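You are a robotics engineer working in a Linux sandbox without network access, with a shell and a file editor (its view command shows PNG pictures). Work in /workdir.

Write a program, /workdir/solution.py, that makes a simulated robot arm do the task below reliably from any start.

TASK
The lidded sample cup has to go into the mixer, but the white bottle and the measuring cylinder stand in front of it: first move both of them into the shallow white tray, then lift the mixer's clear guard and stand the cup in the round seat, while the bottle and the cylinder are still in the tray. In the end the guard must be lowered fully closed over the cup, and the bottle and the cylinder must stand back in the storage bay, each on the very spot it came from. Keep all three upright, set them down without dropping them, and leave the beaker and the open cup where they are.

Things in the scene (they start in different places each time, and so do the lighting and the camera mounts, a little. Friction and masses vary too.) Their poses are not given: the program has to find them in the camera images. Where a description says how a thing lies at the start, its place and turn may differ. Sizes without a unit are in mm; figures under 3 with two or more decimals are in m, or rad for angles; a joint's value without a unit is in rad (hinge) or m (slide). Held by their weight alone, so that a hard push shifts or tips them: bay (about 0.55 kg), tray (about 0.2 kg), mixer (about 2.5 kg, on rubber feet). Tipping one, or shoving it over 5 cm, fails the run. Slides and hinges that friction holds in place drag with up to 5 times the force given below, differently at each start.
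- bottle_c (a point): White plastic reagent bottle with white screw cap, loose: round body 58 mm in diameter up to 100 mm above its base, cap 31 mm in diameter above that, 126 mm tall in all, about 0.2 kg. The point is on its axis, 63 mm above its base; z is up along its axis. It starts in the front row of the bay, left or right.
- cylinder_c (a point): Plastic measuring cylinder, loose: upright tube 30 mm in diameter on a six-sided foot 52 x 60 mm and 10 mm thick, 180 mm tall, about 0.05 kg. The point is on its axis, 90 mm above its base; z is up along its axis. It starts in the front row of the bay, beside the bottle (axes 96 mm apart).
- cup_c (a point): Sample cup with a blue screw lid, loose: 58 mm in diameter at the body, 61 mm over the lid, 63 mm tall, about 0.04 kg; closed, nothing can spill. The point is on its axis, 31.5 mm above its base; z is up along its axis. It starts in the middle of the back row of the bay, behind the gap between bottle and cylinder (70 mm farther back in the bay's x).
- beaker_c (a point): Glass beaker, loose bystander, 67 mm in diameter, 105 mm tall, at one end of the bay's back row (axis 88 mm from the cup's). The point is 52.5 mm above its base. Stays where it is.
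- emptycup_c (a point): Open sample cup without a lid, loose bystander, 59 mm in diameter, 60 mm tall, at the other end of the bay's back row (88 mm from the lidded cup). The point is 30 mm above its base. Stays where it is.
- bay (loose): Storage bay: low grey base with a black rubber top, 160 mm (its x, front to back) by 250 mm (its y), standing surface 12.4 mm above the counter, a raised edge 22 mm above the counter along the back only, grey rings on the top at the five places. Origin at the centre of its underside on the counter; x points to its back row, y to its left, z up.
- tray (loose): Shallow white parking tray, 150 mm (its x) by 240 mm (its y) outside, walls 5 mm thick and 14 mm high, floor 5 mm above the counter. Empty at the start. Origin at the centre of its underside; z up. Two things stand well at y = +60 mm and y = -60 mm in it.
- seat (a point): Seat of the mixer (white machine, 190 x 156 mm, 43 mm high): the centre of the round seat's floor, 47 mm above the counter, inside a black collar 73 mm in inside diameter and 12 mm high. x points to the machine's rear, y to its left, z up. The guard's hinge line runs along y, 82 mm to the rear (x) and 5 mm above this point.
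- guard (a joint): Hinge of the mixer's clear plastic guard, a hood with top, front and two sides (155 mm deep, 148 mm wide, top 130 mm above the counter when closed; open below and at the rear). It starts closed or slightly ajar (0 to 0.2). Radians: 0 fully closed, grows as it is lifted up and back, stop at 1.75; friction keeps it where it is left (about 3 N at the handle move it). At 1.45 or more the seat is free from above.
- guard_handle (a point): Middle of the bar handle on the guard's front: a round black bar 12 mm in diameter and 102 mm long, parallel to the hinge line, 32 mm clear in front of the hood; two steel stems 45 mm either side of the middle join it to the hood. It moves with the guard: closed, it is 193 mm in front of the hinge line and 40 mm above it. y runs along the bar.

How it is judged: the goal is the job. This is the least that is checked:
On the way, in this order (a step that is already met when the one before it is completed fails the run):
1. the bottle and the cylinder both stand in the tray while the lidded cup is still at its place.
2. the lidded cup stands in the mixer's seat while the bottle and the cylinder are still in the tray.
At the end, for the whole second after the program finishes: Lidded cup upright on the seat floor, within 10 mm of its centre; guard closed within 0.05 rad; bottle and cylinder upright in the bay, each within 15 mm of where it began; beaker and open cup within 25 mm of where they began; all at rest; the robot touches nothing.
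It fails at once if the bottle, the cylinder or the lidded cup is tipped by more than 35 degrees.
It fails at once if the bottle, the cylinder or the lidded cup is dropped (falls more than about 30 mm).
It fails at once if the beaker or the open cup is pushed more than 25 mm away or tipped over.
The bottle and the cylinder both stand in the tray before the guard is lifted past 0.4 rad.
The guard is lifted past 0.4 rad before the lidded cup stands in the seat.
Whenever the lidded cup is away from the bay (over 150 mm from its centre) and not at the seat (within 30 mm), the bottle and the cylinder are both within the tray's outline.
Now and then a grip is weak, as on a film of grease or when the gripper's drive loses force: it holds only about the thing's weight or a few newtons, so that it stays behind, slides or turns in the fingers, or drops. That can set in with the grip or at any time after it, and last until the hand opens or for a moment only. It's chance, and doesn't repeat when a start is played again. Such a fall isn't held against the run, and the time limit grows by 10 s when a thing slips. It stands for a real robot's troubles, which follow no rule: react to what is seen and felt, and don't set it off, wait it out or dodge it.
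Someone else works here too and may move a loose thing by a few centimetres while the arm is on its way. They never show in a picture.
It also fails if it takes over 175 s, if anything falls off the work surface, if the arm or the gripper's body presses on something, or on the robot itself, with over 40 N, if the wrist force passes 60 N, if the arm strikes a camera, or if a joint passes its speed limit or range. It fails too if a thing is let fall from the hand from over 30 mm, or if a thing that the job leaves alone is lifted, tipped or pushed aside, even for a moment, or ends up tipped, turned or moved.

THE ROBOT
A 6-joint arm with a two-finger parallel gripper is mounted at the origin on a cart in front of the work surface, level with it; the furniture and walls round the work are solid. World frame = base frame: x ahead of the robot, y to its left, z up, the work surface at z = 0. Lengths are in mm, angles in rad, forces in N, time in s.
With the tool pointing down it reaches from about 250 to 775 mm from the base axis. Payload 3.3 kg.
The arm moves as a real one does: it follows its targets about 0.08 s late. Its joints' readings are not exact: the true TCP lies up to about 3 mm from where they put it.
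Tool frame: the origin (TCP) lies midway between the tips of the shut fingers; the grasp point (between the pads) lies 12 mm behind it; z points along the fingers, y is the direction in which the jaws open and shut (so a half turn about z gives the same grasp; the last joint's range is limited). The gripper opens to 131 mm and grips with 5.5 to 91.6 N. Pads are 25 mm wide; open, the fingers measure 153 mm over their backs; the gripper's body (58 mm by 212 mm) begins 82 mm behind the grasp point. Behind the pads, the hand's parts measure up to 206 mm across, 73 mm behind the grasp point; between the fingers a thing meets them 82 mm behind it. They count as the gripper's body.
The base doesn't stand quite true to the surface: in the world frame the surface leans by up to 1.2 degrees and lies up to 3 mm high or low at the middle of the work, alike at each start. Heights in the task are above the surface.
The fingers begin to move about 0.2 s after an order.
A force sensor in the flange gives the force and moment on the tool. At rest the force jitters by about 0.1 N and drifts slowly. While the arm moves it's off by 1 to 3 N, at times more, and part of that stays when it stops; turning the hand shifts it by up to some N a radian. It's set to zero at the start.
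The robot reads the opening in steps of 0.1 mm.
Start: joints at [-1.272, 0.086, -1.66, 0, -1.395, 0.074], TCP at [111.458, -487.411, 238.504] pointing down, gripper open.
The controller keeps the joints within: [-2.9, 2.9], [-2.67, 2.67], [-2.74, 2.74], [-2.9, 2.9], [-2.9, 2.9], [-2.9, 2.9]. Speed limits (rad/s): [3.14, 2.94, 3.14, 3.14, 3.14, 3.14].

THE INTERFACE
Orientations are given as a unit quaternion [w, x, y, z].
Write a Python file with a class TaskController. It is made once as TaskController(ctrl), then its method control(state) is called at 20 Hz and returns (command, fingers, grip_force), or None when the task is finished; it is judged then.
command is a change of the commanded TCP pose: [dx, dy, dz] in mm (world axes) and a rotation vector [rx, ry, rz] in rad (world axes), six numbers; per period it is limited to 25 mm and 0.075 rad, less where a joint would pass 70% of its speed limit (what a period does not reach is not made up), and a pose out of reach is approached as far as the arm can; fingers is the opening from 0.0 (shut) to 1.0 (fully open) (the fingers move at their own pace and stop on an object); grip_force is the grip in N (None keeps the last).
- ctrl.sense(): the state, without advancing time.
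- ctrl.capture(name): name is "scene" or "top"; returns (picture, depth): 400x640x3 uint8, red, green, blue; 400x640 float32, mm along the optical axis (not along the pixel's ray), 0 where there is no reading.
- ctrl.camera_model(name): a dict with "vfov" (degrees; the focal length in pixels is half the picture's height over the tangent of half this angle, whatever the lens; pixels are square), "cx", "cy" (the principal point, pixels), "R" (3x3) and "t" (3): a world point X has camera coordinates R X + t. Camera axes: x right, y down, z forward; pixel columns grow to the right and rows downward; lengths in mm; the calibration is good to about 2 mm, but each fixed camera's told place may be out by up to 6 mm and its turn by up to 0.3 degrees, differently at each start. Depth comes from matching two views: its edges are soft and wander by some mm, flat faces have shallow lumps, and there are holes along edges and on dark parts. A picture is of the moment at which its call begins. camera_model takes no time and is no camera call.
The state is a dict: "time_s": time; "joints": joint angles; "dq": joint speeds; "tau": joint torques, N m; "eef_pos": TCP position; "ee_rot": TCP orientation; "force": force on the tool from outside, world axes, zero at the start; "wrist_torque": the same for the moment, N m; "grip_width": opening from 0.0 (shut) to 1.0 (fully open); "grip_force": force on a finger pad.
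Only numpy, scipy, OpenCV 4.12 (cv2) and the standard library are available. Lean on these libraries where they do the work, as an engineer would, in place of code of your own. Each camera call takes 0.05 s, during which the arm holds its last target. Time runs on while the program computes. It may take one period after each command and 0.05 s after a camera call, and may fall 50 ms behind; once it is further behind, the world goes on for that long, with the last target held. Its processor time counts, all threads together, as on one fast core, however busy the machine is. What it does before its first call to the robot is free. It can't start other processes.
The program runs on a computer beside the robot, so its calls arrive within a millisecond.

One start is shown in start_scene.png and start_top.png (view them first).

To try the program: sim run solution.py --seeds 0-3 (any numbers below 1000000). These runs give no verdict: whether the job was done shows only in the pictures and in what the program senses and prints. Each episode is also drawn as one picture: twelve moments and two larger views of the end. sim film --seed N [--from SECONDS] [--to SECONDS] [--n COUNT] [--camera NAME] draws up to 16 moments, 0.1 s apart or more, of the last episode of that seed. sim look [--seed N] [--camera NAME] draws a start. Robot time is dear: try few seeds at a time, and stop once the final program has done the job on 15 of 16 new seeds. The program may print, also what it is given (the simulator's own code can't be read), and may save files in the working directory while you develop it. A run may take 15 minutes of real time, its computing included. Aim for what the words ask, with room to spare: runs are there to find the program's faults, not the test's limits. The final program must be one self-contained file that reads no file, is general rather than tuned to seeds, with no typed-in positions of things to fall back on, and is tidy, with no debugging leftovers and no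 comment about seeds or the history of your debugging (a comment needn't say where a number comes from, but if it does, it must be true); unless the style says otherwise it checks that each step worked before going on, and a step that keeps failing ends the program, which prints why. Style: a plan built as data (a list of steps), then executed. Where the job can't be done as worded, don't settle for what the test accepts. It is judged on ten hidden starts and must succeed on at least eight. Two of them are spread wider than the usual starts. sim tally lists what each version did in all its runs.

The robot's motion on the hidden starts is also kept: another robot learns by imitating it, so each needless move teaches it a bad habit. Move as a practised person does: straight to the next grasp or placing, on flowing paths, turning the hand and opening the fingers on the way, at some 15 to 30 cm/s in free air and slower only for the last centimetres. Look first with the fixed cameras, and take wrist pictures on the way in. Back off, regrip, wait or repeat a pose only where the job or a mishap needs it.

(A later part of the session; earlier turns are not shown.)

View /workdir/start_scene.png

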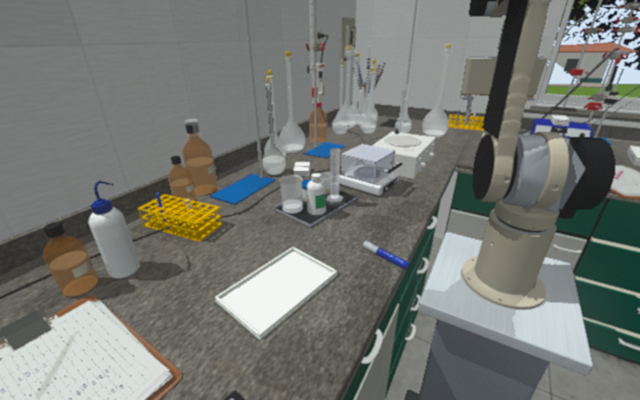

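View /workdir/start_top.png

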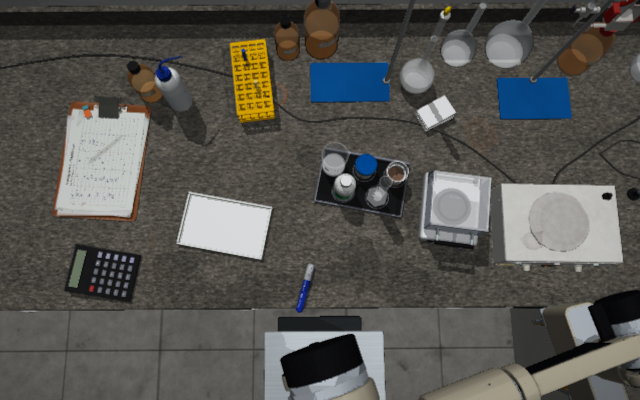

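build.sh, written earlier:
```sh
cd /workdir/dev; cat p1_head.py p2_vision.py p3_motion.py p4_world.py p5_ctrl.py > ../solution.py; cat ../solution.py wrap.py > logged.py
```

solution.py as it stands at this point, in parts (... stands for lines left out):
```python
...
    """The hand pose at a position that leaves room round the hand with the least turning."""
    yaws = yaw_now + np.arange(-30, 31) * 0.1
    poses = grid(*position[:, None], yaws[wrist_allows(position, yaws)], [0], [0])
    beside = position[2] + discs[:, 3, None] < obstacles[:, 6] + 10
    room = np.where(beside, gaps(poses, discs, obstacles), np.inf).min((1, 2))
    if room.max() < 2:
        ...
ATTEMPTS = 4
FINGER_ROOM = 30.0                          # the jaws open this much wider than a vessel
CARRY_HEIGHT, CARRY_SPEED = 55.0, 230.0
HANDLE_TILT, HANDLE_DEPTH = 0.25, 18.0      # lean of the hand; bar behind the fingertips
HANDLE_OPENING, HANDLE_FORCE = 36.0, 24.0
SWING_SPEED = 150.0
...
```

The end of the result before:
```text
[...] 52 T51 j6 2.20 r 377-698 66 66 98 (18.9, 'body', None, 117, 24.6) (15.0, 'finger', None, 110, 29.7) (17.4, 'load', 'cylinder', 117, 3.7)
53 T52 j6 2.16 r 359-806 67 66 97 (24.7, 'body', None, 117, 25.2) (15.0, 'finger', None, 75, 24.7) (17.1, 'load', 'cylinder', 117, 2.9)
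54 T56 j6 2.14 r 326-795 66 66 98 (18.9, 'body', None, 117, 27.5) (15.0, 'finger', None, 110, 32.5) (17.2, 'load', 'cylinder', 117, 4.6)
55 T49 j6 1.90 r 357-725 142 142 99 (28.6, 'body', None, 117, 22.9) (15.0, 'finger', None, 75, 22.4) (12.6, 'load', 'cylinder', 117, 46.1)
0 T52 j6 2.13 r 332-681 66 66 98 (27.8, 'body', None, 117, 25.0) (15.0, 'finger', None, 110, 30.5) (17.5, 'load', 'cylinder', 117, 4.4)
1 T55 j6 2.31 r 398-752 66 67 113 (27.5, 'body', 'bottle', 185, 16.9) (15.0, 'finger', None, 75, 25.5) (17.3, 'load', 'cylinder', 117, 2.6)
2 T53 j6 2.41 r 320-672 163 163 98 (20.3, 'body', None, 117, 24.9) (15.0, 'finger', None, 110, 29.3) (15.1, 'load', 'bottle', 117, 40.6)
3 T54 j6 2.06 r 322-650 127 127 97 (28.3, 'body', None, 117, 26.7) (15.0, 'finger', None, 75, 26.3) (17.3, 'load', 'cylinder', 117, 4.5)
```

```bash
cd /workdir/dev; sed -i 's/obstacles\[:, 6\] + 10$/obstacles[:, 6] + 20/' p3_motion.py; sed -i 's/= 0.25, 18.0 /= 0.17, 18.0 /' p5_ctrl.py; sh build.sh; export OMP_NUM_THREADS=1; for s in 1 28 50 6; do python3 audit.py n $s $((s+1)); done; awk 'length>100{print FILENAME":"NR}' ../solution.py; sed -n 1,110p ../solution.py; sed -n '/^# -* the plan/,$p' ../solution.py
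```

```bash
cd /workdir; sed -n '/^# -* finding things/,/^# -* the plan/p' solution.py
```

```text
1 T54 j6 1.97 r 354-746 66 66 113 (29.8, 'body', None, 117, 26.5) (0.0, 'finger', None, 248, 23.6) (18.1, 'load', 'cylinder', 117, 5.5)
28 T49 j6 2.07 r 324-739 66 66 98 (14.0, 'body', None, 131, 34.4) (0.0, 'finger', None, 248, 21.3) (18.3, 'load', 'cylinder', 117, 4.2)
50 T49 j6 2.00 r 362-695 66 66 98 (24.3, 'body', 'bottle', 150, 15.9) (0.0, 'finger', None, 248, 20.8) (18.7, 'load', 'bottle', 117, 11.5)
6 T47 j6 2.39 r 356-674 66 65 98 (29.0, 'body', None, 117, 22.0) (0.0, 'finger', None, 249, 18.5) (18.2, 'load', 'bottle', 117, 10.6)
../solution.py:1029
"""Put the lidded cup into the mixer, parking the bottle and the cylinder in the tray meanwhile.

The job is the list PLAN; TaskController carries it out step by step. Positions are kept in
the counter's frame: nearly the base frame, but with z = 0 on the work surface. Units are
mm, rad, N and s.
"""
from collections import deque
from dataclasses import dataclass

import cv2
import numpy as np
from scipy.ndimage import gaussian_filter1d
from scipy.optimize import least_squares
from scipy.spatial.transform import Rotation

cv2.setNumThreads(1)


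# ---------------------------------------------------------------- the things

@dataclass(frozen=True)
class Vessel:
    """An upright round thing: its shape as (radius, from, to) sections, and how it is held."""
    sections: tuple
    tip_height: float       # of the fingertips above its base
    grip_width: float
    grip_force: float

    @property
    def height(self):
        return self.sections[-1][2]

    @property
    def radius(self):
        return max(section[0] for section in self.sections)


VESSELS = {
    "cylinder": Vessel(((30, 0, 10), (15, 10, 180)), tip_height=138, grip_width=30, grip_force=12),
    "bottle": Vessel(((29, 0, 100), (15.5, 100, 126)), tip_height=68, grip_width=58, grip_force=14),
    "cup": Vessel(((29, 0, 51), (30.5, 51, 63)), tip_height=33, grip_width=58, grip_force=12),
}
BEAKER_RADIUS, BEAKER_HEIGHT = 33.5, 105.0
BAY_SIZE, BAY_FLOOR, BAY_RIM = (160, 250), 12.4, 4.0
BAY_ROW_GAP, BAY_FRONT_Y, BAY_BACK_Y, BAY_BACK_X = 70, 48, 88, 35
TRAY_SIZE, TRAY_FLOOR, TRAY_WALL, TRAY_SPOT_Y = (150, 240), 5.0, 14.0, 60
MIXER_SIZE = (190, 156)
SEAT_FLOOR, COLLAR_TOP, SEAT_DISC_RADIUS = 47.0, 59.0, 52.0
HINGE = np.array([82.0, 0.0, 52.0])              # from the counter under the seat
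HANDLE = np.array([-193.0, 0.0, 40.0])           # from the hinge, guard closed
HOOD_DEPTH, HOOD_TOP, HOOD_TOP_SIZE = 155.0, 78.0, (148.0, 148.0)
BAR_WIDTH = 12.0
WORK_AREA = (244, 770, -550, 550)                # x and y range in which things are sought

JAW_SPAN = 131.0
HAND_HALF = (29.0, 106.0)                        # the hand's body, in tool x and y
HAND_UNDERSIDE, HAND_TOP = 85.0, 205.0           # behind the TCP


class StepFailed(Exception):
    """A step did not work and may be tried again."""


class JobFailed(Exception):
    """The job cannot go on."""


def on_frame(frame, points):
    """Points given in a frame (x, y, yaw), in the counter's frame. Both may be stacks."""
    frame, points = np.asarray(frame), np.asarray(points)
    cos, sin = np.cos(frame[..., 2]), np.sin(frame[..., 2])
    x, y = points[..., 0], points[..., 1]
    return np.stack(np.broadcast_arrays(frame[..., 0] + cos * x - sin * y,
                                        frame[..., 1] + sin * x + cos * y, points[..., 2]), -1)


def in_frame(frame, point):
    """The inverse of on_frame for one point."""
    return on_frame((0, 0, -frame[2]), np.asarray(point) - (frame[0], frame[1], 0))


def on_guard(angle, points):
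    """Points given from the hinge of the closed guard, in the mixer's frame at this angle."""
    points = np.asarray(points)
    cos, sin = np.cos(angle), np.sin(angle)
    x, y, z = points[..., 0], points[..., 1], points[..., 2]
    turned = np.broadcast_arrays(cos * x + sin * z, y, cos * z - sin * x)
    return np.stack(turned, -1) + HINGE.astype(points.dtype)


def grid(*axes):
    """Every combination of the axes' values, one to a row."""
    return np.stack(np.meshgrid(*axes, indexing="ij"), -1).reshape(-1, len(axes))


# ---------------------------------------------------------------- cameras

class Camera:
    """A pinhole camera whose axes (columns) and centre can be corrected."""

    def __init__(self, model):
        self.focal = 200 / np.tan(np.radians(model["vfov"]) / 2)
        self.principal = np.array([model["cx"], model["cy"]])
        self.axes = np.array(model["R"]).T
        self.centre = -self.axes @ model["t"]
        self.depth_scale = 1.0
        self.overhead = self.axes[2, 2] < -0.8

    def project(self, points):
        """Column, row and depth of points."""
# ---------------------------------------------------------------- the plan

@dataclass(frozen=True)
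class Step:
    """A skill of TaskController, its arguments, and the (vessel, place) pairs it relies on."""
    skill: str
    arguments: tuple = ()
    needs: tuple = ()


GUARD_OPEN, GUARD_SHUT = 1.62, 0.0
PARKED = (("cylinder", "tray"), ("bottle", "tray"))

# The tall cylinder leaves the bay first and comes back last, so that it is never in the hand's way.
PLAN = [
    Step("move", ("cylinder", "tray")),
    Step("move", ("bottle", "tray")),
    Step("swing_guard", (GUARD_OPEN,), needs=PARKED),
    Step("move", ("cup", "seat"), needs=PARKED),
    Step("swing_guard", (GUARD_SHUT,), needs=(("cup", "seat"),)),
    Step("move", ("bottle", "bay")),
    Step("move", ("cylinder", "bay"), needs=(("bottle", "bay"),)),
    Step("withdraw", needs=(("bottle", "bay"), ("cylinder", "bay"))),
]

ATTEMPTS = 4
FINGER_ROOM = 30.0                          # the jaws open this much wider than a vessel
CARRY_HEIGHT, CARRY_SPEED = 55.0, 230.0
HANDLE_TILT, HANDLE_DEPTH = 0.17, 18.0      # lean of the hand; bar behind the fingertips
HANDLE_OPENING, HANDLE_FORCE = 36.0, 24.0
SWING_SPEED = 150.0
CLOSING_FORCE = 5.5


class TaskController:
    """Runs PLAN. The skills and motions are generators that yield once a period."""

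    def __init__(self, ctrl):
        self.ctrl = ctrl
        self.state = ctrl.sense()
        self.cameras = {name: Camera(ctrl.camera_model(name)) for name in ("top", "scene")}
        self.hand_eye = self.world = None
        self.pose = None                    # the wanted hand pose
        self.velocity = np.zeros(3)
        self.sent = self.reported_pose()    # the arm's target, in the base frame
        self.slack = np.zeros(3)            # fades out, so that a new calibration makes no jerk
        self.clear_above = 0.0              # the hand backs off to this height before it crosses
        self.opening, self.grip_force = JAW_SPAN, None
        self.forces, self.pad_forces = deque(maxlen=8), deque(maxlen=2)
        self.job = self.run_plan()

    def control(self, state):
        self.state = state
        self.forces.append(state["force"])
        self.pad_forces.append(state["grip_force"])
        try:
            next(self.job)
        except StopIteration:
            return None
        except JobFailed as reason:
            print("Stopped:", reason)
            return None
        self.slack *= 0.7
        position, rotation = self.hand_eye.to_base(self.pose[:3], tool_rotation(self.pose))
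        step = position + self.slack - self.sent[0]
        turn = (rotation * self.sent[1].inv()).as_rotvec()
        share = reachable_share(state["joints"], step, turn)
        step, turn = share * step, share * turn
        self.sent = self.sent[0] + step, Rotation.from_rotvec(turn) * self.sent[1]
        return np.r_[step, turn], self.opening / JAW_SPAN, self.grip_force

    def run_plan(self):
        self.first_look()
        for step in PLAN:
            yield from self.perform(step)

    def perform(self, step):
        """Put right what a step relies on, then try it until it has worked."""
        label = " ".join(map(str, (step.skill, *step.arguments)))
        for _ in range(ATTEMPTS):
            for need in step.needs:
                if not self.world.stands_in(*need):
                    print(f"{label}: the {need[0]} is not on its spot in the {need[1]}")
                    yield from self.perform(Step("move", need))
            try:
                yield from getattr(self, step.skill)(*step.arguments)
                return
            except StepFailed as reason:
                print(f"{label}: {reason}")
        raise JobFailed(f"'{label}' failed {ATTEMPTS} times")

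    # ------------------------------------------------------------ senses

    def reported_pose(self):
        return self.state["eef_pos"], Rotation.from_quat(self.state["ee_rot"], scalar_first=True)

    def tcp(self):
        return self.hand_eye.to_counter(*self.reported_pose())[0]

    def width(self):
        return self.state["grip_width"] * JAW_SPAN

    def steady_force(self):
        """The force on the hand a moment ago; the sensor's offset wanders, so changes count."""
        return np.median(list(self.forces)[:5], axis=0)

    def grip_is_weak(self, force):
        return max(self.pad_forces) < 0.4 * force

    def capture(self, camera):
        self.state = self.ctrl.sense()
        return View(self.cameras[camera], *self.ctrl.capture(camera))

    def first_look(self):
        views = self.capture("top"), self.capture("scene")
        self.hand_eye = HandEye(*align_cameras(views))
        position, rotation = self.hand_eye.to_counter(*self.sent)
        heading, pointing = rotation.apply([[1, 0, 0], [0, 0, 1]])
        self.pose = np.r_[position, np.arctan2(heading[1], heading[0]), pointing[1], -pointing[0]]
        self.world = World(*views)

    def look(self, camera):
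        """Take a picture; refine the calibration and follow whatever has moved."""
        view = self.capture(camera)
        before = self.hand_eye.to_base(self.pose[:3], Rotation.identity())[0]
        self.hand_eye.observe(view, *self.reported_pose())
        self.slack += before - self.hand_eye.to_base(self.pose[:3], Rotation.identity())[0]
        self.world.update(view)
        return view

    # ------------------------------------------------------------ motions

    def wait(self, seconds):
        for _ in range(round(seconds / PERIOD)):
            yield

    def follow(self, path, looks=(), opening=None, interrupt=lambda: False):
        """Run along a path, taking looks (time, camera) and setting the opening on the way.

        Returns whether the end was reached, which it is not if interrupt() turns true.
        """
        looks = deque(sorted(look for look in looks if look[0] > 0))
        time, look_due, away = 0.0, False, path.time_away(25)
        while time < path.duration:
            # The arm holds its target during a picture; the steps either side make up for that.
            if look_due:
                self.look(looks.popleft()[1])
                time, look_due = time + 1.5 * PERIOD, False
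            else:
                look_due = bool(looks) and time + 2 * PERIOD >= looks[0][0]
                time += 1.5 * PERIOD if look_due else PERIOD
            if interrupt():
                return False
            if time > away:
                self.opening, self.clear_above = opening or self.opening, 0.0
            self.pose = path.at(time)
            self.velocity = (path.at(time + PERIOD) - self.pose)[:3] / PERIOD
            yield
        return True

    def brake(self):
        """Come to rest quickly, and go no lower than the hand is now."""
        self.pose[2], self.velocity[2] = max(self.pose[2], self.tcp()[2]), 0.0
        while np.linalg.norm(self.velocity) > 25:
            self.velocity *= 0.4
            self.pose[:3] += self.velocity * PERIOD
            yield
        self.velocity = np.zeros(3)

    def route(self, goal, hover, opening=0.0, **timing):
        """A path that backs off, crosses clear of everything and comes down on goal from hover."""
        onward = self.pose + np.r_[0.1 * self.velocity[:2], 0, 0, 0, 0]
        start, end, held = onward.copy(), goal.copy(), self.world.held
        start[:3] -= tool_rotation(start).apply((0, 0, max(self.clear_above - start[2], 0)))
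        if np.linalg.norm((goal - start)[:2]) < 60:
            hover = np.clip(start[2] - goal[2], 0.7 * hover, hover)
        end[:3] -= tool_rotation(goal).apply((0, 0, hover))
        discs = hand_discs(max(self.width(), opening), VESSELS.get(held))
        over = crossing(start, end, discs, self.world.obstacles(held), 5 if held else 1.2)
        return Path([self.pose, onward, start, *over, end, goal],
                    np.linalg.norm(self.velocity), **timing)

    def pursue(self, aim, hover, last_looks, opening=0.0, mishap=lambda goal: False, **timing):
        """Go to the pose aim(), steering anew if pictures taken on the way change it.

        last_looks are (camera, height above the goal). Ends early if mishap(goal) turns true.
        """
        for _ in range(2 * ATTEMPTS):
            goal = aim()
            path = self.route(goal, hover, opening, **timing)
            looks = [(path.time_within(200), "top"), (path.time_within(110), "scene")]
            looks += [(path.time_within(15, height), camera) for camera, height in last_looks]
            arrived = yield from self.follow(
                path, looks, opening, lambda: mishap(goal) or np.linalg.norm((aim() - goal)[:3]) > 3)
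            if arrived or mishap(goal):
                return
        raise JobFailed("the goal keeps moving")

    def press(self, rest, threshold, reach, speed=10.0):
        """Creep down until the force rises above rest; returns whether it did within reach."""
        self.velocity = np.zeros(3)
        for _ in range(round(reach / speed / PERIOD)):
            if self.state["force"][2] - rest[2] > threshold:
                self.pose[2] = min(self.tcp()[2] + 0.3, self.pose[2] + 2.5)
                return True
            self.pose[2] -= speed * PERIOD
            yield
        return False

    def grip(self, width, force):
        """Shut the fingers gently, then squeeze.

        Returns the force on the hand before they touched, or None if they have no firm hold on
        a thing of this width. If one finger meets what does not give, the hand centres itself.
        """
        self.opening, self.grip_force = 0.0, CLOSING_FORCE
        self.velocity = np.zeros(3)
        yield
        self.look("top")
        yield from self.wait(0.1)
        rest, jaws = self.state["force"], tool_rotation(self.pose).apply((0, 1, 0))
        for _ in range(25):
            yield
            excess, push = self.width() - width, (self.state["force"] - rest) @ jaws
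            if excess < 0.5 and (self.state["grip_force"] > 2 or excess < -4):
                break
            if abs(push) > 4 and self.state["grip_force"] > 2:
                self.pose[:3] += jaws * np.sign(push) * min(0.15 * excess, 0.8)
        self.grip_force = force
        yield from self.wait(0.1)
        return rest if abs(self.width() - width) < 4 and not self.grip_is_weak(force) else None

    def release(self, opening):
        """Open the fingers. Returns a side view of what was let go."""
        self.opening = opening
        yield
        self.look("top")
        for _ in range(20):
            yield
            if self.width() > opening - 15:
                break
        self.world.held = None
        return self.look("scene")

    def find(self, search, what):
        """Back off and try search(views); if the arm hides too much, swing it aside and retry."""
        risen = self.pose.copy()
        risen[:3] -= tool_rotation(risen).apply((0, 0, max(self.clear_above - risen[2], 5)))
        bearing = np.arctan2(risen[1], risen[0])
        bearing += -0.6 if bearing > -0.2 else 0.6
        aside = np.r_[430 * np.cos(bearing), 430 * np.sin(bearing), 300,
                      np.clip(risen[3], bearing - 2.4, bearing + 2.4), 0, 0]
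        for path in (lambda: Path([self.pose, risen], landing=(40, 8)),
                     lambda: self.route(aside, 0, landing=(40, 8))):
            yield from self.follow(path())
            yield from self.wait(0.15)
            if search([self.look("top"), self.look("scene")]):
                return
        raise JobFailed(f"cannot find {what}")

    # ------------------------------------------------------------ moving a vessel

    def move(self, name, place):
        """Pick a vessel up and stand it in a place."""
        yield from self.pick(name)
        yield from self.put(name, place)
        if not self.world.stands_in(name, place):
            raise StepFailed("it does not stand on its spot")

    def vessel_pose(self, name, base, yaw_now):
        """The hand round a vessel that stands at base."""
        vessel = VESSELS[name]
        return roomy_pose(base + (0, 0, vessel.tip_height), yaw_now,
                          hand_discs(vessel.grip_width + FINGER_ROOM),
                          self.world.obstacles(name, "mixer"))

    def pick(self, name):
        vessel, world, yaw = VESSELS[name], self.world, self.pose[3]
        hover = vessel.height - vessel.tip_height + 35
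        yield from self.pursue(lambda: self.vessel_pose(name, world.bases[name], yaw), hover,
                               [("scene", hover + 5)], vessel.grip_width + FINGER_ROOM)
        world.held = name
        if (yield from self.grip(vessel.grip_width, vessel.grip_force)) is None:
            yield from self.let_go(name, sure=False)
            raise StepFailed("the fingers have no firm hold on it")
        self.clear_above = self.pose[2] + CARRY_HEIGHT

    def carry(self, name, place):
        """Carry the held vessel low, round what is in the way, until it is just above its spot."""
        vessel, world, yaw = VESSELS[name], self.world, self.pose[3]

        def aim():
            return self.vessel_pose(name, world.spot(name, place) + (0, 0, 3), yaw)

        def slipped():
            return abs(self.width() - vessel.grip_width) > 5

        def newly_weak():
            return self.grip_force == vessel.grip_force and self.grip_is_weak(vessel.grip_force)

        def mishap(goal):
            sinking = self.velocity[2] < 0 and np.linalg.norm((self.pose - goal)[:2]) < 20
            landed = sinking and (self.state["force"] - self.steady_force())[2] > 6
            return landed or slipped() or newly_weak()

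        last_looks = [("top", 50), ("scene", 25)] if place != "seat" else []
        landing = (11, 4)
        while True:
            yield from self.pursue(aim, CARRY_HEIGHT - 5, last_looks, mishap=mishap,
                                   top_speed=CARRY_SPEED, landing=landing)
            if not (slipped() or newly_weak()):
                return
            # Stop and squeeze harder. If the vessel is still held, go on and land it with care,
            # unless the grip stays weak and the spot it came from is still at hand.
            self.grip_force, landing = 1.5 * vessel.grip_force, (11, 1)
            yield from self.brake()
            yield from self.wait(0.2)
            near_start = np.linalg.norm((self.tcp() - world.bases[name])[:2]) < 60
            if slipped() or (near_start and self.grip_is_weak(vessel.grip_force)):
                yield from self.recover(name, near_start)
                raise StepFailed("it slipped in the fingers")

    def put(self, name, place):
        """Carry the held vessel to its spot, set it down by touch and let go."""
        vessel, world = VESSELS[name], self.world
        for _ in range(ATTEMPTS):
            yield from self.carry(name, place)
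            spot = world.spot(name, place)
            nominal = spot[2] + vessel.tip_height
            touched = yield from self.press(self.steady_force(), 2.5, self.pose[2] - nominal + 9)
            as_expected = touched and abs(self.tcp()[2] - nominal) < 6
            if as_expected:
                break
            # Either it has slid down in the fingers, or its place has been moved from under it.
            self.look("top")
            self.look("scene")
            if np.linalg.norm(world.spot(name, place) - spot) < 5:
                break
            self.clear_above = self.pose[2] + 30
        world.bases[name] = np.r_[self.tcp()[:2], spot[2]]
        yield from self.let_go(name, sure=as_expected)

    def let_go(self, name, sure):
        """Release a vessel; unless sure of where it stands, back off and look for it."""
        vessel, world = VESSELS[name], self.world
        places = [self.tcp()]
        if np.linalg.norm((places[0] - world.bases[name])[:2]) > 30:
            places.append(world.bases[name])
        yield from self.release(vessel.grip_width + FINGER_ROOM)
        self.clear_above = world.floor_under(places[0]) + vessel.height + 30
        if not sure:
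            yield from self.find(lambda views: world.search(views, name, places),
                                 f"the {name} standing upright")

    def recover(self, name, near_start):
        """After a slip: set down whatever still hangs in the fingers, and find the vessel."""
        if self.width() > 10:
            if near_start:
                back = np.r_[self.world.bases[name][:2], self.pose[2:]]
                yield from self.follow(Path([self.pose, back]))
            lowest = self.world.floor_under(self.pose[:3]) + VESSELS[name].tip_height - 4
            yield from self.press(self.steady_force(), 3, self.pose[2] - lowest, speed=35)
        yield from self.let_go(name, sure=False)

    # ------------------------------------------------------------ the guard

    def handle_pose(self, angle, yaw_now):
        """The hand on the bar: jaws across it, leaning away from the hood."""
        yaw, bar = self.world.frames["mixer"][2], self.world.handle(angle)
        yaws = yaw + np.array([-0.5, 0.5]) * np.pi
        yaws = yaws[wrist_allows(self.world.handle(GUARD_SHUT), yaws)
                    & wrist_allows(self.world.handle(GUARD_OPEN), yaws)]
        pose = np.r_[bar, yaws[np.abs(yaws - yaw_now).argmin()],
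                     HANDLE_TILT * np.sin(yaw), -HANDLE_TILT * np.cos(yaw)]
        pose[:3] += tool_rotation(pose).apply((0, 0, HANDLE_DEPTH))
        return pose

    def held_angle(self, tcp):
        """The guard's angle if the hand holds its bar with the TCP at this point."""
        return self.world.guard_angle(tcp - tool_rotation(self.pose).apply((0, 0, HANDLE_DEPTH)))

    def sight_guard(self, views, least_quality=0.25):
        """Read the guard's angle from the best view; returns whether any was good enough."""
        angle, quality = max((fit_guard(view, self.world.frames["mixer"]) for view in views),
                             key=lambda fit: fit[1])
        if quality > least_quality:
            self.world.guard = max(angle, 0.0)
        return quality > least_quality

    def swing_guard(self, target):
        """Take the guard by its bar and swing it open, or shut until it is felt to rest."""
        world, yaw = self.world, self.pose[3]
        yield from self.pursue(lambda: self.handle_pose(world.guard, yaw), 50, [], HANDLE_OPENING)
        rest = yield from self.grip(BAR_WIDTH, HANDLE_FORCE)
        swung = rest is not None and (yield from self.swing(target, rest))
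        felt = self.held_angle(self.tcp())
        world.guard = felt = 0.0 if swung and target == GUARD_SHUT else max(felt, 0.0)
        view = yield from self.release(HANDLE_OPENING)
        self.clear_above = self.pose[2] + 50
        if not swung:
            yield from self.find(self.sight_guard, "the guard")
        elif self.sight_guard([view], 0.45) and abs(world.guard - felt) < 0.06:
            world.guard = felt
        if abs(world.guard - target) > (0.035 if target == GUARD_SHUT else 0.12):
            raise StepFailed(f"the guard is at {world.guard:.2f} rad")

    def swing(self, target, rest):
        """Move the bar round the hinge, giving way across the arc; returns whether it got there."""
        shutting, radius, speed = target == GUARD_SHUT, np.linalg.norm(HANDLE), 0.0
        sign = -1 if shutting else 1

        def heading(angle):
            return sign * (self.world.handle(angle + 0.01) - self.world.handle(angle - 0.01)) / (
                0.02 * radius)

        while True:
            angle = self.held_angle(self.pose[:3])
            left, along = sign * (target - angle) * radius, heading(self.held_angle(self.tcp()))
            force = self.state["force"] - rest
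            if abs(self.width() - BAR_WIDTH) > 4 or np.linalg.norm(force) > 38 or left < -20:
                self.pose[:3] = (self.pose[:3] + self.tcp()) / 2
                return False
            if shutting and left < 14 and (self.steady_force() - self.state["force"]) @ along > 4:
                self.pose[:3] -= 1.8 * along
                return True
            if not shutting and left < 1:
                return True
            speed = min(speed + 20, SWING_SPEED, 10 + 4 * max(left - (4 if shutting else -4), 0))
            across = force - along * (force @ along)
            self.pose[:3] += (speed * PERIOD * heading(angle + sign * speed * PERIOD / 2 / radius)
                              + 0.03 * across * max(0, 1 - 3 / (np.linalg.norm(across) + 1e-9)))
            yield

    def withdraw(self):
        """Lift the hand clear of the last thing it set down."""
        goal = self.pose.copy()
        goal[2] = max(goal[2], self.clear_above) + 15
        yield from self.follow(Path([self.pose, goal], landing=(40, 8)))
        yield from self.wait(0.15)
```

```text
# ---------------------------------------------------------------- finding things

def best_pose(score, guess, spans, steps):
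    """The pose near guess that scores highest: a grid search, then ever finer ones round it."""
    steps = np.array(steps, float)
    axes = [np.arange(-(span // step), span // step + 1) * step for span, step in zip(spans, steps)]
    pose = np.array(guess, float)
    for _ in range(7):
        poses = pose + grid(*axes)
        scores = np.concatenate([score(part) for part in np.array_split(
            poses.astype("f4"), 1 + len(poses) // 1000)])
        pose = poses[scores.argmax()]
        steps *= 0.6
        axes = [(-step, 0, step) if span else (0,) for span, step in zip(spans, steps)]
    return pose, float(scores.max())


def contrast(view, bright, dark, full, cover=None, image=None):
    """From -1 to 1 for each pose: how much lighter the bright points are than the dark ones.

    Points with something more than cover in front of them count for nothing.
    """
    image = view.light if image is None else image
    steps = np.tanh((view.sample(image, bright) - view.sample(image, dark)) / full)
    if cover:
        steps[view.beyond(bright) < -cover] = 0
    return steps.mean(-1)


def rectangle(size, grow, height, count=12):
    """Points along the sides of a level rectangle, moved outward by grow."""
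    along = np.linspace(-0.45, 0.45, count)
    sides = [grid([sign * (size[0] / 2 + grow)], along * size[1], [height]) for sign in (-1, 1)]
    sides += [grid(along * size[0], [sign * (size[1] / 2 + grow)], [height]) for sign in (-1, 1)]
    return np.concatenate(sides).astype("f4")


def circle(radius, height, angles=np.arange(24) * np.pi / 12):
    return np.c_[radius * np.cos(angles), radius * np.sin(angles),
                 np.full(len(angles), height)].astype("f4")


def silhouette(camera, frame, inner, outer, low, high):
    """Put pairs of points on a low body's outline: at its foot on the near side, else its top."""
    toward = in_frame(frame, camera.centre) - inner
    near = ((outer - inner) * toward).sum(1) > 0
    inner[:, 2] = outer[:, 2] = np.where(near, low, high)
    return inner, outer


def tray_score(view, guess):
    """A score for frames of the tray: it is lighter than the counter round it."""
    inner, outer = silhouette(view.camera, guess, rectangle(TRAY_SIZE, -4, 0),
                              rectangle(TRAY_SIZE, 4, 0), 0, TRAY_WALL)
    return lambda poses: contrast(view, on_frame(poses[:, None], inner),
                                  on_frame(poses[:, None], outer), 0.6, cover=45)


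def bay_score(view, guess):
    """A score for frames of the bay: its rim is lighter than its black top."""
    rim, top = (rectangle(BAY_SIZE, grow, BAY_FLOOR) for grow in (-BAY_RIM / 2, -BAY_RIM - 3))
    return lambda poses: contrast(view, on_frame(poses[:, None], rim),
                                  on_frame(poses[:, None], top), 0.4, cover=45)


def seat_score(view):
    """A score for frames of the mixer: the disc round the seat is darker than the housing."""
    outer, inner = (circle(SEAT_DISC_RADIUS + grow, SEAT_FLOOR) for grow in (3, -3))
    return lambda poses: contrast(view, on_frame(poses[:, None], outer),
                                  on_frame(poses[:, None], inner), 0.8, cover=45)


def lid_score(view, guess):
    """A score for base points of the cup: its lid is blue."""
    radius, low, high = VESSELS["cup"].sections[-1]
    inner, outer = silhouette(view.camera, (*guess[:2], 0), circle(radius - 4, 0),
                              circle(radius + 4, 0), low, high)
    blue = blueness(view)
    return lambda poses: contrast(view, poses[:, None] + inner, poses[:, None] + outer, 0.8,
                                  image=blue)


def mixer_score(views, guess):
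    """A score for (x, y, yaw, guard angle) with the guard down: seat disc, hood top and bar."""
    top = views[0]
    hood_middle = np.array([HOOD_TOP_SIZE[0] / 2 - HOOD_DEPTH, 0, 0], "f4")
    hood = [rectangle(HOOD_TOP_SIZE, grow, HOOD_TOP, 8) + hood_middle for grow in (-2.5, 2.5)]
    disc = [circle(SEAT_DISC_RADIUS + grow, SEAT_FLOOR) for grow in (3, -3)]
    bar = np.tile(grid([0], np.linspace(-36, 36, 6), [0]) + HANDLE, (2, 1)).astype("f4")
    along = on_frame((0, 0, guess[2]), (0, 1, 0))

    def score(poses):
        frames, angles = poses[:, None, :3], poses[:, None, 3]
        total = contrast(top, *(on_frame(frames, points) for points in disc), 0.12)
        total += contrast(top, *(on_frame(frames, on_guard(angles, edge)) for edge in hood), 0.6)
        axis = on_frame(frames, on_guard(angles, bar))
        for view in views:
            across = np.cross(view.camera.centre - axis[0, 0], along)
            beside = np.repeat([[-1], [1]], 6, 0) * across / np.linalg.norm(across)
            total += 0.5 * contrast(view, axis + 9 * beside, axis + 3 * beside, 0.7)
        return total / (2 + 0.5 * len(views))

    return score


def fit_guard(view, mixer):
    """The guard's angle, from the depth of the hood's faces, and how well they fit."""
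    depths, widths = np.linspace(-145, -25, 7), np.linspace(-62, 62, 5)
    heights = np.linspace(8, HOOD_TOP - 8, 5)
    side = np.sign(in_frame(mixer, view.camera.centre)[1]) * HOOD_TOP_SIZE[1] / 2
    faces = np.concatenate([grid(depths, widths, [HOOD_TOP]), grid([-HOOD_DEPTH], widths, heights),
                            grid(depths, [side], heights)])

    def score(poses):
        gap = np.nan_to_num(view.beyond(on_frame(mixer, on_guard(poses, faces))), nan=-999)
        return (1 / (1 + (gap / 6) ** 2) - (gap > 20)).mean(-1)

    pose, quality = best_pose(score, [0.85], [0.95], [0.03])
    return pose[0], quality


def vessel_probes(vessel, camera, base):
    """Points on the part of a vessel that a camera sees, and points just outside its outline."""
    if camera.overhead:
        radius, _, high = vessel.sections[-1]
        solid = [circle(share * radius, high - 2) for share in (0.3, 0.7)]
        if vessel.radius > radius + 10:
            solid.append(circle(vessel.radius - 6, vessel.sections[-1][1] - 6))
        return np.concatenate(solid), circle(vessel.radius + 12, high - 20)
    facing = np.arctan2(camera.centre[1] - base[1], camera.centre[0] - base[0])
    solid, clear = [], []
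    for radius, low, high in vessel.sections:
        for height in np.arange(high - 14, max(low, 25), -10):
            solid.append(circle(radius, height, facing + np.linspace(-0.8, 0.8, 5)))
            clear += [circle(radius + gap, height, facing + np.array([-np.pi / 2, np.pi / 2]))
                      for gap in (2, 5, 9)]
    return np.concatenate(solid), np.concatenate(clear)


def fit_vessel(views, vessel, guess, span):
    """Base point of an upright vessel near guess, from depth, and how well the best view fits."""
    probes = [vessel_probes(vessel, view.camera, guess) for view in views]

    def agreement(view, points):
        gap = np.nan_to_num(view.beyond(points), nan=-999)
        return 1 / (1 + (gap / 8) ** 2), gap

    def score(poses):
        total = 0
        for view, (solid, clear) in zip(views, probes):
            fits, gap = agreement(view, poses[:, None] + solid)
            total += (fits + 0.3 * (gap < -40)).mean(-1)
            gap = agreement(view, poses[:, None] + clear)[1]
            total -= 0.5 * (np.abs(gap) < 35).mean(-1)
        return total

    pose = best_pose(score, guess, (span, span, 0), (4, 4, 1))[0]
    return pose, max(float(agreement(view, pose + solid[None])[0].mean())
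                     for view, (solid, _) in zip(views, probes))


def blueness(view):
    """From 0 to 1 for each pixel: how much it has the lid's colour."""
    red, _, blue = cv2.split(view.picture.astype("f4"))
    return np.clip((blue - red) / (blue + red + 20) / 0.55, 0, 1)


def find_block(raster, mask, size, step):
    """The frame (x, y, yaw) in which a rectangle is most filled by mask and least surrounded."""
    half = int(np.hypot(*size) / 2 / step) + 6
    offsets = grid(*[np.arange(-half, half + 1) * step] * 2, [0])
    best = (-np.inf, None)
    for yaw in np.arange(-0.8, 0.81, 0.1):
        outside = (np.abs(on_frame((0, 0, -yaw), offsets)[:, :2]) - np.divide(size, 2)).max(1)
        kernel = (outside < 0) - 1.5 * ((outside > 4) & (outside < 24))
        fit = cv2.filter2D(mask.astype("f4"), -1, kernel.reshape(2 * half + 1, -1),
                           borderType=cv2.BORDER_REPLICATE)
        _, score, _, (column, row) = cv2.minMaxLoc(fit)
        if score > best[0]:
            best = (score, np.r_[raster[row, column, :2], yaw])
    return best[1]


def survey(top, scene):
    """Find everything in the first pair of pictures: the frames and the vessels' base points."""
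    step = 6.0
    raster = work_grid(step, TRAY_FLOOR)
    light = top.sample(top.light, raster)
    white = (light > np.median(light) + 0.35) & (np.abs(top.beyond(raster)) < 18)
    guess = find_block(raster, white, TRAY_SIZE, step)
    tray, tray_quality = best_pose(tray_score(top, guess), guess, (24, 24, 0.13), (3, 3, 0.03))

    raster = work_grid(step, HINGE[2] + HOOD_TOP + 8)
    hood = find_block(raster, np.abs(top.beyond(raster)) < 28, HOOD_TOP_SIZE, step)
    guess = (*on_frame(hood, (-12, 0, 0))[:2], hood[2], 0.1)
    mixer, mixer_quality = best_pose(mixer_score((top, scene), guess), guess,
                                     (16, 12, 0.13, 0.11), (4, 4, 0.04, 0.05))

    cup = VESSELS["cup"]
    raster = work_grid(step, BAY_FLOOR + cup.height)
    lid = top.sample(blueness(top), raster) * (np.abs(top.beyond(raster)) < 20)
    column, row = cv2.minMaxLoc(cv2.blur(lid, (9, 9)))[3]
    guess = (*raster[row, column, :2], BAY_FLOOR)
    lid, lid_quality = best_pose(lid_score(top, guess), guess, (12, 12, 0), (3, 3, 1))

    guesses = [(*on_frame((*lid[:2], yaw), (-BAY_BACK_X, 0, 0))[:2], yaw)
               for yaw in np.arange(-0.8, 0.81, 0.02)]
    frames = np.array(guesses)[:, None]
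    dark = top.sample(top.light, on_frame(frames, rectangle(BAY_SIZE, -12, BAY_FLOOR)))
    outside = top.sample(top.light, on_frame(frames, rectangle(BAY_SIZE, 6, BAY_FLOOR)))
    guess = guesses[np.tanh((outside - dark) / 0.5).mean(1).argmax()]
    bay, bay_quality = best_pose(bay_score(top, guess), guess, (10, 10, 0.11), (2, 2, 0.02))

    def front_spot(side):
        return on_frame(bay, (BAY_BACK_X - BAY_ROW_GAP, side * BAY_FRONT_Y, BAY_FLOOR))

    bottle, cylinder = max(((fit_vessel((top, scene), VESSELS["bottle"], front_spot(side), 12),
                             fit_vessel((scene,), VESSELS["cylinder"], front_spot(-side), 12))
                            for side in (-1, 1)), key=lambda fits: fits[0][1] + fits[1][1])
    qualities = {"tray": tray_quality, "mixer": mixer_quality, "cup": lid_quality,
                 "bay": bay_quality, "bottle": bottle[1], "cylinder": cylinder[1]}
    frames = {"tray": tray, "bay": bay, "mixer": mixer[:3]}
    bases = {"cup": lid, "bottle": bottle[0], "cylinder": cylinder[0]}
    return frames, bases, mixer[3], qualities


# ---------------------------------------------------------------- paths
# A hand pose is (x, y, z, yaw, tilt about x, tilt about y); with no tilt the tool points down.

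PERIOD = 0.05
TOP_SPEED, ACCELERATION, CORNER_ACCELERATION = 280.0, 700.0, 1200.0
TURN_RADIUS = 230.0                                 # the path length that a radian counts for
CORNER = 20.0                                       # corners are rounded over about this length
JOINT_SPEED = 1.85
ARM = (((0, 0, 1), (0, 13.5, 279.0)), ((0, 1, 0), (0, 0, 391.8)),   # each joint's axis and link
       ((0, -1, 0), (0, 0, 472.2)), ((0, 0, 1), (0, -50.4, 0)),
       ((0, -1, 0), (0, 0, 348.3)), ((0, 0, 1), (0, 0, 0)))


def tool_rotation(pose):
    return (Rotation.from_rotvec([pose[4], pose[5], 0])
            * Rotation.from_euler("xz", [np.pi, pose[3]]))


def reachable_share(joints, step, turn):
    """The share of a change of pose that the arm's controller will carry out in one period."""
    frame, point, axes, points = np.eye(3), np.zeros(3), [], []
    for angle, (axis, link) in zip(joints, ARM):
        axes.append(frame @ axis)
        points.append(point)
        frame = frame @ Rotation.from_rotvec(angle * np.array(axis)).as_matrix()
        point = point + frame @ link
    jacobian = np.c_[np.cross(axes, point - np.array(points)), axes].T
    joint_steps = np.linalg.lstsq(jacobian, np.r_[step, turn], rcond=None)[0]
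    return 1 / max(1, np.linalg.norm(step) / 24, np.linalg.norm(turn) / 0.072,
                   np.abs(joint_steps).max() / (JOINT_SPEED * PERIOD))


def ease(share):
    share = np.clip(share, 0, 1)
    return share * share * (3 - 2 * share)


def hand_discs(opening, held=None):
    """The hand from above as discs (tool x, tool y, radius, underside above the TCP)."""
    discs = [(0, y, 32, HAND_UNDERSIDE) for y in np.linspace(-80, 80, 5)]
    discs += [(x, y, 7, 0) for x in (-6, 6) for y in (-opening / 2 - 6, opening / 2 + 6)]
    if held:
        discs.append((0, 0, held.radius, -held.tip_height))
    return np.array(discs, "f4")


def gaps(poses, discs, obstacles):
    """The level gap from each disc of the hand to each obstacle, for a stack of poses.

    An obstacle is a rounded block (x, y, yaw, half length, half width, rounding, top).
    """
    centres = on_frame(poses[..., None, [0, 1, 3]], discs)[..., None, :]
    x, y = centres[..., 0] - obstacles[:, 0], centres[..., 1] - obstacles[:, 1]
    cos, sin = np.cos(obstacles[:, 2]), np.sin(obstacles[:, 2])
    along = np.maximum(np.abs(cos * x + sin * y) - obstacles[:, 3], 0)
    across = np.maximum(np.abs(cos * y - sin * x) - obstacles[:, 4], 0)
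    return np.sqrt(along ** 2 + across ** 2) - obstacles[:, 5] - discs[:, 2, None]


def wrist_allows(position, yaws):
    """Whether the last joint stays well within its range at these yaws."""
    return np.abs(np.arctan2(position[1], position[0]) - yaws) < 2.4


def roomy_pose(position, yaw_now, discs, obstacles):
    """The hand pose at a position that leaves room round the hand with the least turning."""
    yaws = yaw_now + np.arange(-30, 31) * 0.1
    poses = grid(*position[:, None], yaws[wrist_allows(position, yaws)], [0], [0])
    beside = position[2] + discs[:, 3, None] < obstacles[:, 6] + 20
    room = np.where(beside, gaps(poses, discs, obstacles), np.inf).min((1, 2))
    if room.max() < 2:
        raise JobFailed("there is no room for the hand")
    return poses[(np.minimum(room, 24) - 3 * np.abs(poses[:, 3] - yaw_now)).argmax()]


def taut(along, heights):
    """The lowest line over the heights that sags nowhere."""
    hull = []
    for point in zip(along, heights):
        while len(hull) > 1 and ((hull[-1][1] - hull[-2][1]) * (point[0] - hull[-2][0])
                                 <= (point[1] - hull[-2][1]) * (hull[-1][0] - hull[-2][0])):
            hull.pop()
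        hull.append(point)
    return np.interp(along, *zip(*hull))


def crossing(start, end, discs, obstacles, climb_cost):
    """Poses along the best bow from start to end, no lower than they are, clear of obstacles."""
    share = np.linspace(0, 1, 28)[:, None]
    chord = end[:2] - start[:2]
    length = np.linalg.norm(chord)
    bows = np.array([0, 0.15, 0.3, 0.5, 0.75, -0.45]) * min(length + 100, 450)
    pulls = grid((1 / 3, 0.1, -0.1), bows)
    pulls = pulls[:, :1] * chord, pulls[:, 1:] * (-1, 0)
    first, second = start[:2] + pulls[0] + pulls[1], end[:2] - pulls[0] + pulls[1]
    first, second = (points[:, None] for points in
                     (np.repeat(first, len(first), 0), np.tile(second, (len(second), 1))))
    curves = ((1 - share) ** 3 * start[:2] + 3 * (1 - share) ** 2 * share * first
              + 3 * (1 - share) * share ** 2 * second + share ** 3 * end[:2])
    ahead, reach = curves[..., 0], np.linalg.norm(curves, axis=2)
    trespass = (np.maximum(min(290, start[0], end[0]) - ahead.min(1), 0)
                + np.maximum(min(320, *reach[0, [0, -1]]) - reach.min(1), 0)
                + np.maximum(ahead.max(1) - max(start[0], end[0]) - 40, 0))
    curves = curves[trespass < trespass.min() + 1]
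    along = np.cumsum(np.linalg.norm(np.diff(curves, axis=1, prepend=curves[:, :1]), axis=2)
                      + 1e-3, axis=1)
    total = along[:, -1:]
    poses = start + ease(along / total)[..., None] * (end - start)
    poses[..., :2] = curves
    margin = np.minimum(8 + 0.25 * np.minimum(along, total - along), 28)
    near = gaps(poses.astype("f4"), discs, obstacles) < margin[..., None, None]
    heights = np.where(near, obstacles[:, 6] + 25 - discs[:, 3, None], 0).max((2, 3))
    heights[:, [0, -1]] = np.maximum(heights[:, [0, -1]], (start[2], end[2]))
    best = (total[:, 0] + climb_cost * heights.max(1)).argmin()
    heights = np.maximum.reduce([np.r_[heights[best, 0], heights[best, :-1]], heights[best],
                                 np.r_[heights[best, 1:], heights[best, -1]]])
    poses[best, :, 2] = taut(along[best], heights)
    return poses[best]


class Path:
    """Waypoints joined into one smooth motion that slows in corners and near its ends."""

    def __init__(self, waypoints, start_speed=0.0, top_speed=TOP_SPEED, landing=(20, 5),
                 corner=CORNER):
        """landing: the speed at the end, and how much faster the hand is per mm before it."""
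        waypoints = np.array(waypoints)
        along = np.r_[0, np.cumsum(self.lengths(waypoints) + 1e-6)]
        stations = np.linspace(0, along[-1], int(along[-1] / 2) + 4)
        poses = np.stack([np.interp(stations, along, values) for values in waypoints.T], 1)
        pad = int(4 * corner / 2) + 1
        poses = np.pad(poses, ((pad, pad), (0, 0)), "reflect", reflect_type="odd")
        self.poses = gaussian_filter1d(poses, corner / 2, axis=0)[pad:-pad]
        lengths = self.lengths(self.poses) + 1e-6
        along = np.r_[0, np.cumsum(lengths)]
        remaining = along[-1] - along
        heading = np.gradient(self.poses[:, :3], along, axis=0)
        bend = np.linalg.norm(np.gradient(heading, along, axis=0), axis=1) + 1e-9
        speed = np.minimum(np.sqrt(CORNER_ACCELERATION / bend), top_speed)
        speed = np.minimum(speed, landing[0] + landing[1] * remaining)
        speed = np.minimum(speed, max(start_speed, 15) + 8 * along)
        for order, reach in ((slice(None), along), (slice(None, None, -1), remaining[::-1])):
            gain = 2 * ACCELERATION * reach
            speed[order] = np.sqrt(np.minimum.accumulate(speed[order] ** 2 - gain) + gain)
        self.times = np.r_[0, np.cumsum(2 * lengths / (speed[1:] + speed[:-1]))]
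        self.duration = self.times[-1]

    @staticmethod
    def lengths(poses):
        """The length of each leg; turning the hand or its last joint counts as distance too."""
        steps = np.diff(poses, axis=0)
        wrist = np.diff(np.arctan2(poses[:, 1], poses[:, 0])) - steps[:, 3]
        turn = np.maximum(np.linalg.norm(steps[:, 3:], axis=1), 0.85 * np.abs(wrist))
        return (np.linalg.norm(steps[:, :3], axis=1) ** 4 + (TURN_RADIUS * turn) ** 4) ** 0.25

    def at(self, time):
        return np.array([np.interp(time, self.times, values) for values in self.poses.T])

    def time_within(self, distance, height=np.inf):
        """When the hand comes within a level distance, and a height, of the path's end."""
        offsets = self.poses - self.poses[-1]
        outside = (np.hypot(offsets[:, 0], offsets[:, 1]) > distance) | (offsets[:, 2] > height)
        return self.times[outside].max(initial=0)

    def time_away(self, distance):
        """When the hand first is a level distance from the path's start."""
        offsets = self.poses - self.poses[0]
        return self.times[np.hypot(offsets[:, 0], offsets[:, 1]) > distance].min(
            initial=self.duration / 2)


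# ---------------------------------------------------------------- what is known of the scene

class World:
    """The frames of tray, bay and mixer, the guard's angle and the base points of the vessels."""

    def __init__(self, top, scene):
        self.frames, self.bases, self.guard, qualities = survey(top, scene)
        missing = [name for name, quality in qualities.items() if quality < 0.22]
        if missing:
            raise JobFailed("cannot find the " + " or the ".join(missing))
        self.homes = {name: in_frame(self.frames["bay"], base) for name, base in self.bases.items()}
        self.held = None
        side = self.cylinder_side()
        self.parking = {"cylinder": side * TRAY_SPOT_Y, "bottle": -side * TRAY_SPOT_Y}

    def cylinder_side(self):
        """The half of the tray in which the tall cylinder is least in the hand's way.

        It keeps clear of where the hand works at the mixer and, after that, of the bottle's path.
        """
        def merit(side):
            spot = on_frame(self.frames["tray"], (0, side * TRAY_SPOT_Y, 0))
            x, y, _ = in_frame(self.frames["mixer"], spot)
            room = np.hypot(x - np.clip(x, -260, 60), y)
            return 3 * min(room, 200) + np.linalg.norm(spot - self.bases["bottle"])

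        return max((-1, 1), key=merit)

    def spot(self, name, place):
        """Where the base of a vessel goes in a place."""
        if place == "tray":
            return on_frame(self.frames["tray"], (0, self.parking[name], TRAY_FLOOR))
        if place == "bay":
            return on_frame(self.frames["bay"], self.homes[name])
        return on_frame(self.frames["mixer"], (0, 0, SEAT_FLOOR))

    def stands_in(self, name, place):
        base = self.bases[name]
        if place == "tray":
            room = np.divide(TRAY_SIZE, 2) - VESSELS[name].radius
            return bool((np.abs(in_frame(self.frames["tray"], base)[:2]) < room).all())
        return bool(np.linalg.norm(base - self.spot(name, place)) < 10)

    def floor_under(self, point):
        """The height of what a vessel at this place would stand on."""
        for name, size, floor in (("tray", TRAY_SIZE, TRAY_FLOOR), ("bay", BAY_SIZE, BAY_FLOOR),
                                  ("mixer", MIXER_SIZE, SEAT_FLOOR)):
            if (np.abs(in_frame(self.frames[name], point)[:2]) < np.divide(size, 2)).all():
                return floor
        return 0.0

    def handle(self, angle):
        return on_frame(self.frames["mixer"], on_guard(angle, HANDLE))

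    def guard_angle(self, bar):
        """The guard's angle when its bar is at this point."""
        x, _, z = in_frame(self.frames["mixer"], bar) - HINGE
        return np.arctan2(z, -x) - np.arctan2(HANDLE[2], -HANDLE[0])

    def bystanders(self):
        return on_frame(self.frames["bay"], grid([BAY_BACK_X], (-BAY_BACK_Y, BAY_BACK_Y), [0]))

    def obstacles(self, *leave_out):
        """The things as the rounded blocks that gaps() takes."""
        mixer = self.frames["mixer"]

        def block(low, high, half_width, top):
            middle = on_frame(mixer, ((low + high) / 2, 0, 0))
            return (*middle[:2], mixer[2], (high - low) / 2, half_width, 0, top)

        hood = on_guard(self.guard, grid((-HOOD_DEPTH, 0.0), [0], (0, HOOD_TOP)))
        bar = on_guard(self.guard, HANDLE)
        blocks = {"mixer": [block(-105, 95, MIXER_SIZE[1] / 2, COLLAR_TOP)],
                  "guard": [block(hood[:, 0].min(), hood[:, 0].max(), 74, hood[:, 2].max()),
                            block(bar[0] - 6, bar[0] + 6, 51, bar[2] + 6)],
                  # The open cup is given as much room as the beaker.
                  "bystanders": [(*base[:2], 0, 0, 0, BEAKER_RADIUS, BAY_FLOOR + BEAKER_HEIGHT)
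                                 for base in self.bystanders()]}
        for name, base in self.bases.items():
            blocks[name] = [(*base[:2], 0, 0, 0, radius, base[2] + high)
                            for radius, _, high in VESSELS[name].sections]
        return np.array([row for name, rows in blocks.items() if name not in leave_out
                         for row in rows], "f4")

    def update(self, view):
        """Follow whatever this view shows to have moved."""
        overhead = view.camera.overhead
        for name, score in (("tray", tray_score), ("bay", bay_score)):
            self.follow_frame(name, score(view, self.frames[name]),
                              *((0.3, 8) if overhead else (0.45, 16)))
        mixer = self.frames["mixer"]
        if overhead and self.guard > 1:
            self.follow_frame("mixer", seat_score(view), 0.55, 0, turn=0)
        elif overhead:
            score = mixer_score([view], mixer)
            self.follow_frame("mixer", lambda poses: score(np.insert(poses, 3, self.guard, 1)),
                              0.5, 5, turn=0)
        for name, base in self.bases.items():
            if name != self.held:
                found, quality = self.sight(view, name, base, 48)
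                least_move = (2 if name == "cup" else 10) if overhead else 5
                if quality > 0.6 and np.linalg.norm(found - base) > least_move:
                    self.bases[name] = found

    def follow_frame(self, name, score, least_quality, least_move, turn=0.09):
        frame = self.frames[name]
        now = score(frame[None])[0]
        span = 6 if now > 0.45 else 52
        found, quality = best_pose(score, frame, (span, span, turn), (4, 4, 0.08))
        move = np.linalg.norm((found - frame) * (1, 1, 100))
        if quality > max(least_quality, now + 0.03 + 0.004 * move) and move > least_move:
            self.frames[name] = found

    def sight(self, view, name, guess, span):
        """The base point near guess at which a view shows a vessel, and how well it does."""
        if name == "cup":
            found, quality = best_pose(lid_score(view, guess), guess, (span, span, 0), (4, 4, 1))
            lid = found + circle(14, VESSELS[name].height)[None]
            if np.mean(np.abs(view.beyond(lid)) < 22) < 0.5:
                return guess, 0.0   # blue, but not at that distance
        elif name == "cylinder" and view.camera.overhead:
            return guess, 0.0       # from above, its thin open tube gives no usable depth
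        else:
            found, quality = fit_vessel([view], VESSELS[name], guess, span)
        others = [base for other, base in self.bases.items() if other not in (name, self.held)]
        apart = np.linalg.norm((np.r_[others, self.bystanders()] - found)[:, :2], axis=1).min()
        return found, quality if apart > 40 else 0.0

    def search(self, views, name, places):
        """Look for a vessel standing on any surface near some points; returns whether it does."""
        finds = [self.sight(view, name, np.r_[place[:2], floor], 90)
                 for view in views for place in places
                 for floor in (0.0, TRAY_FLOOR, BAY_FLOOR, SEAT_FLOOR)]
        finds = [(quality, base) for base, quality in finds
                 if quality > 0.55 and base[2] == self.floor_under(base)]
        if finds:
            self.bases[name] = max(finds, key=lambda find: find[0])[1]
        return bool(finds)


# ---------------------------------------------------------------- the plan
```

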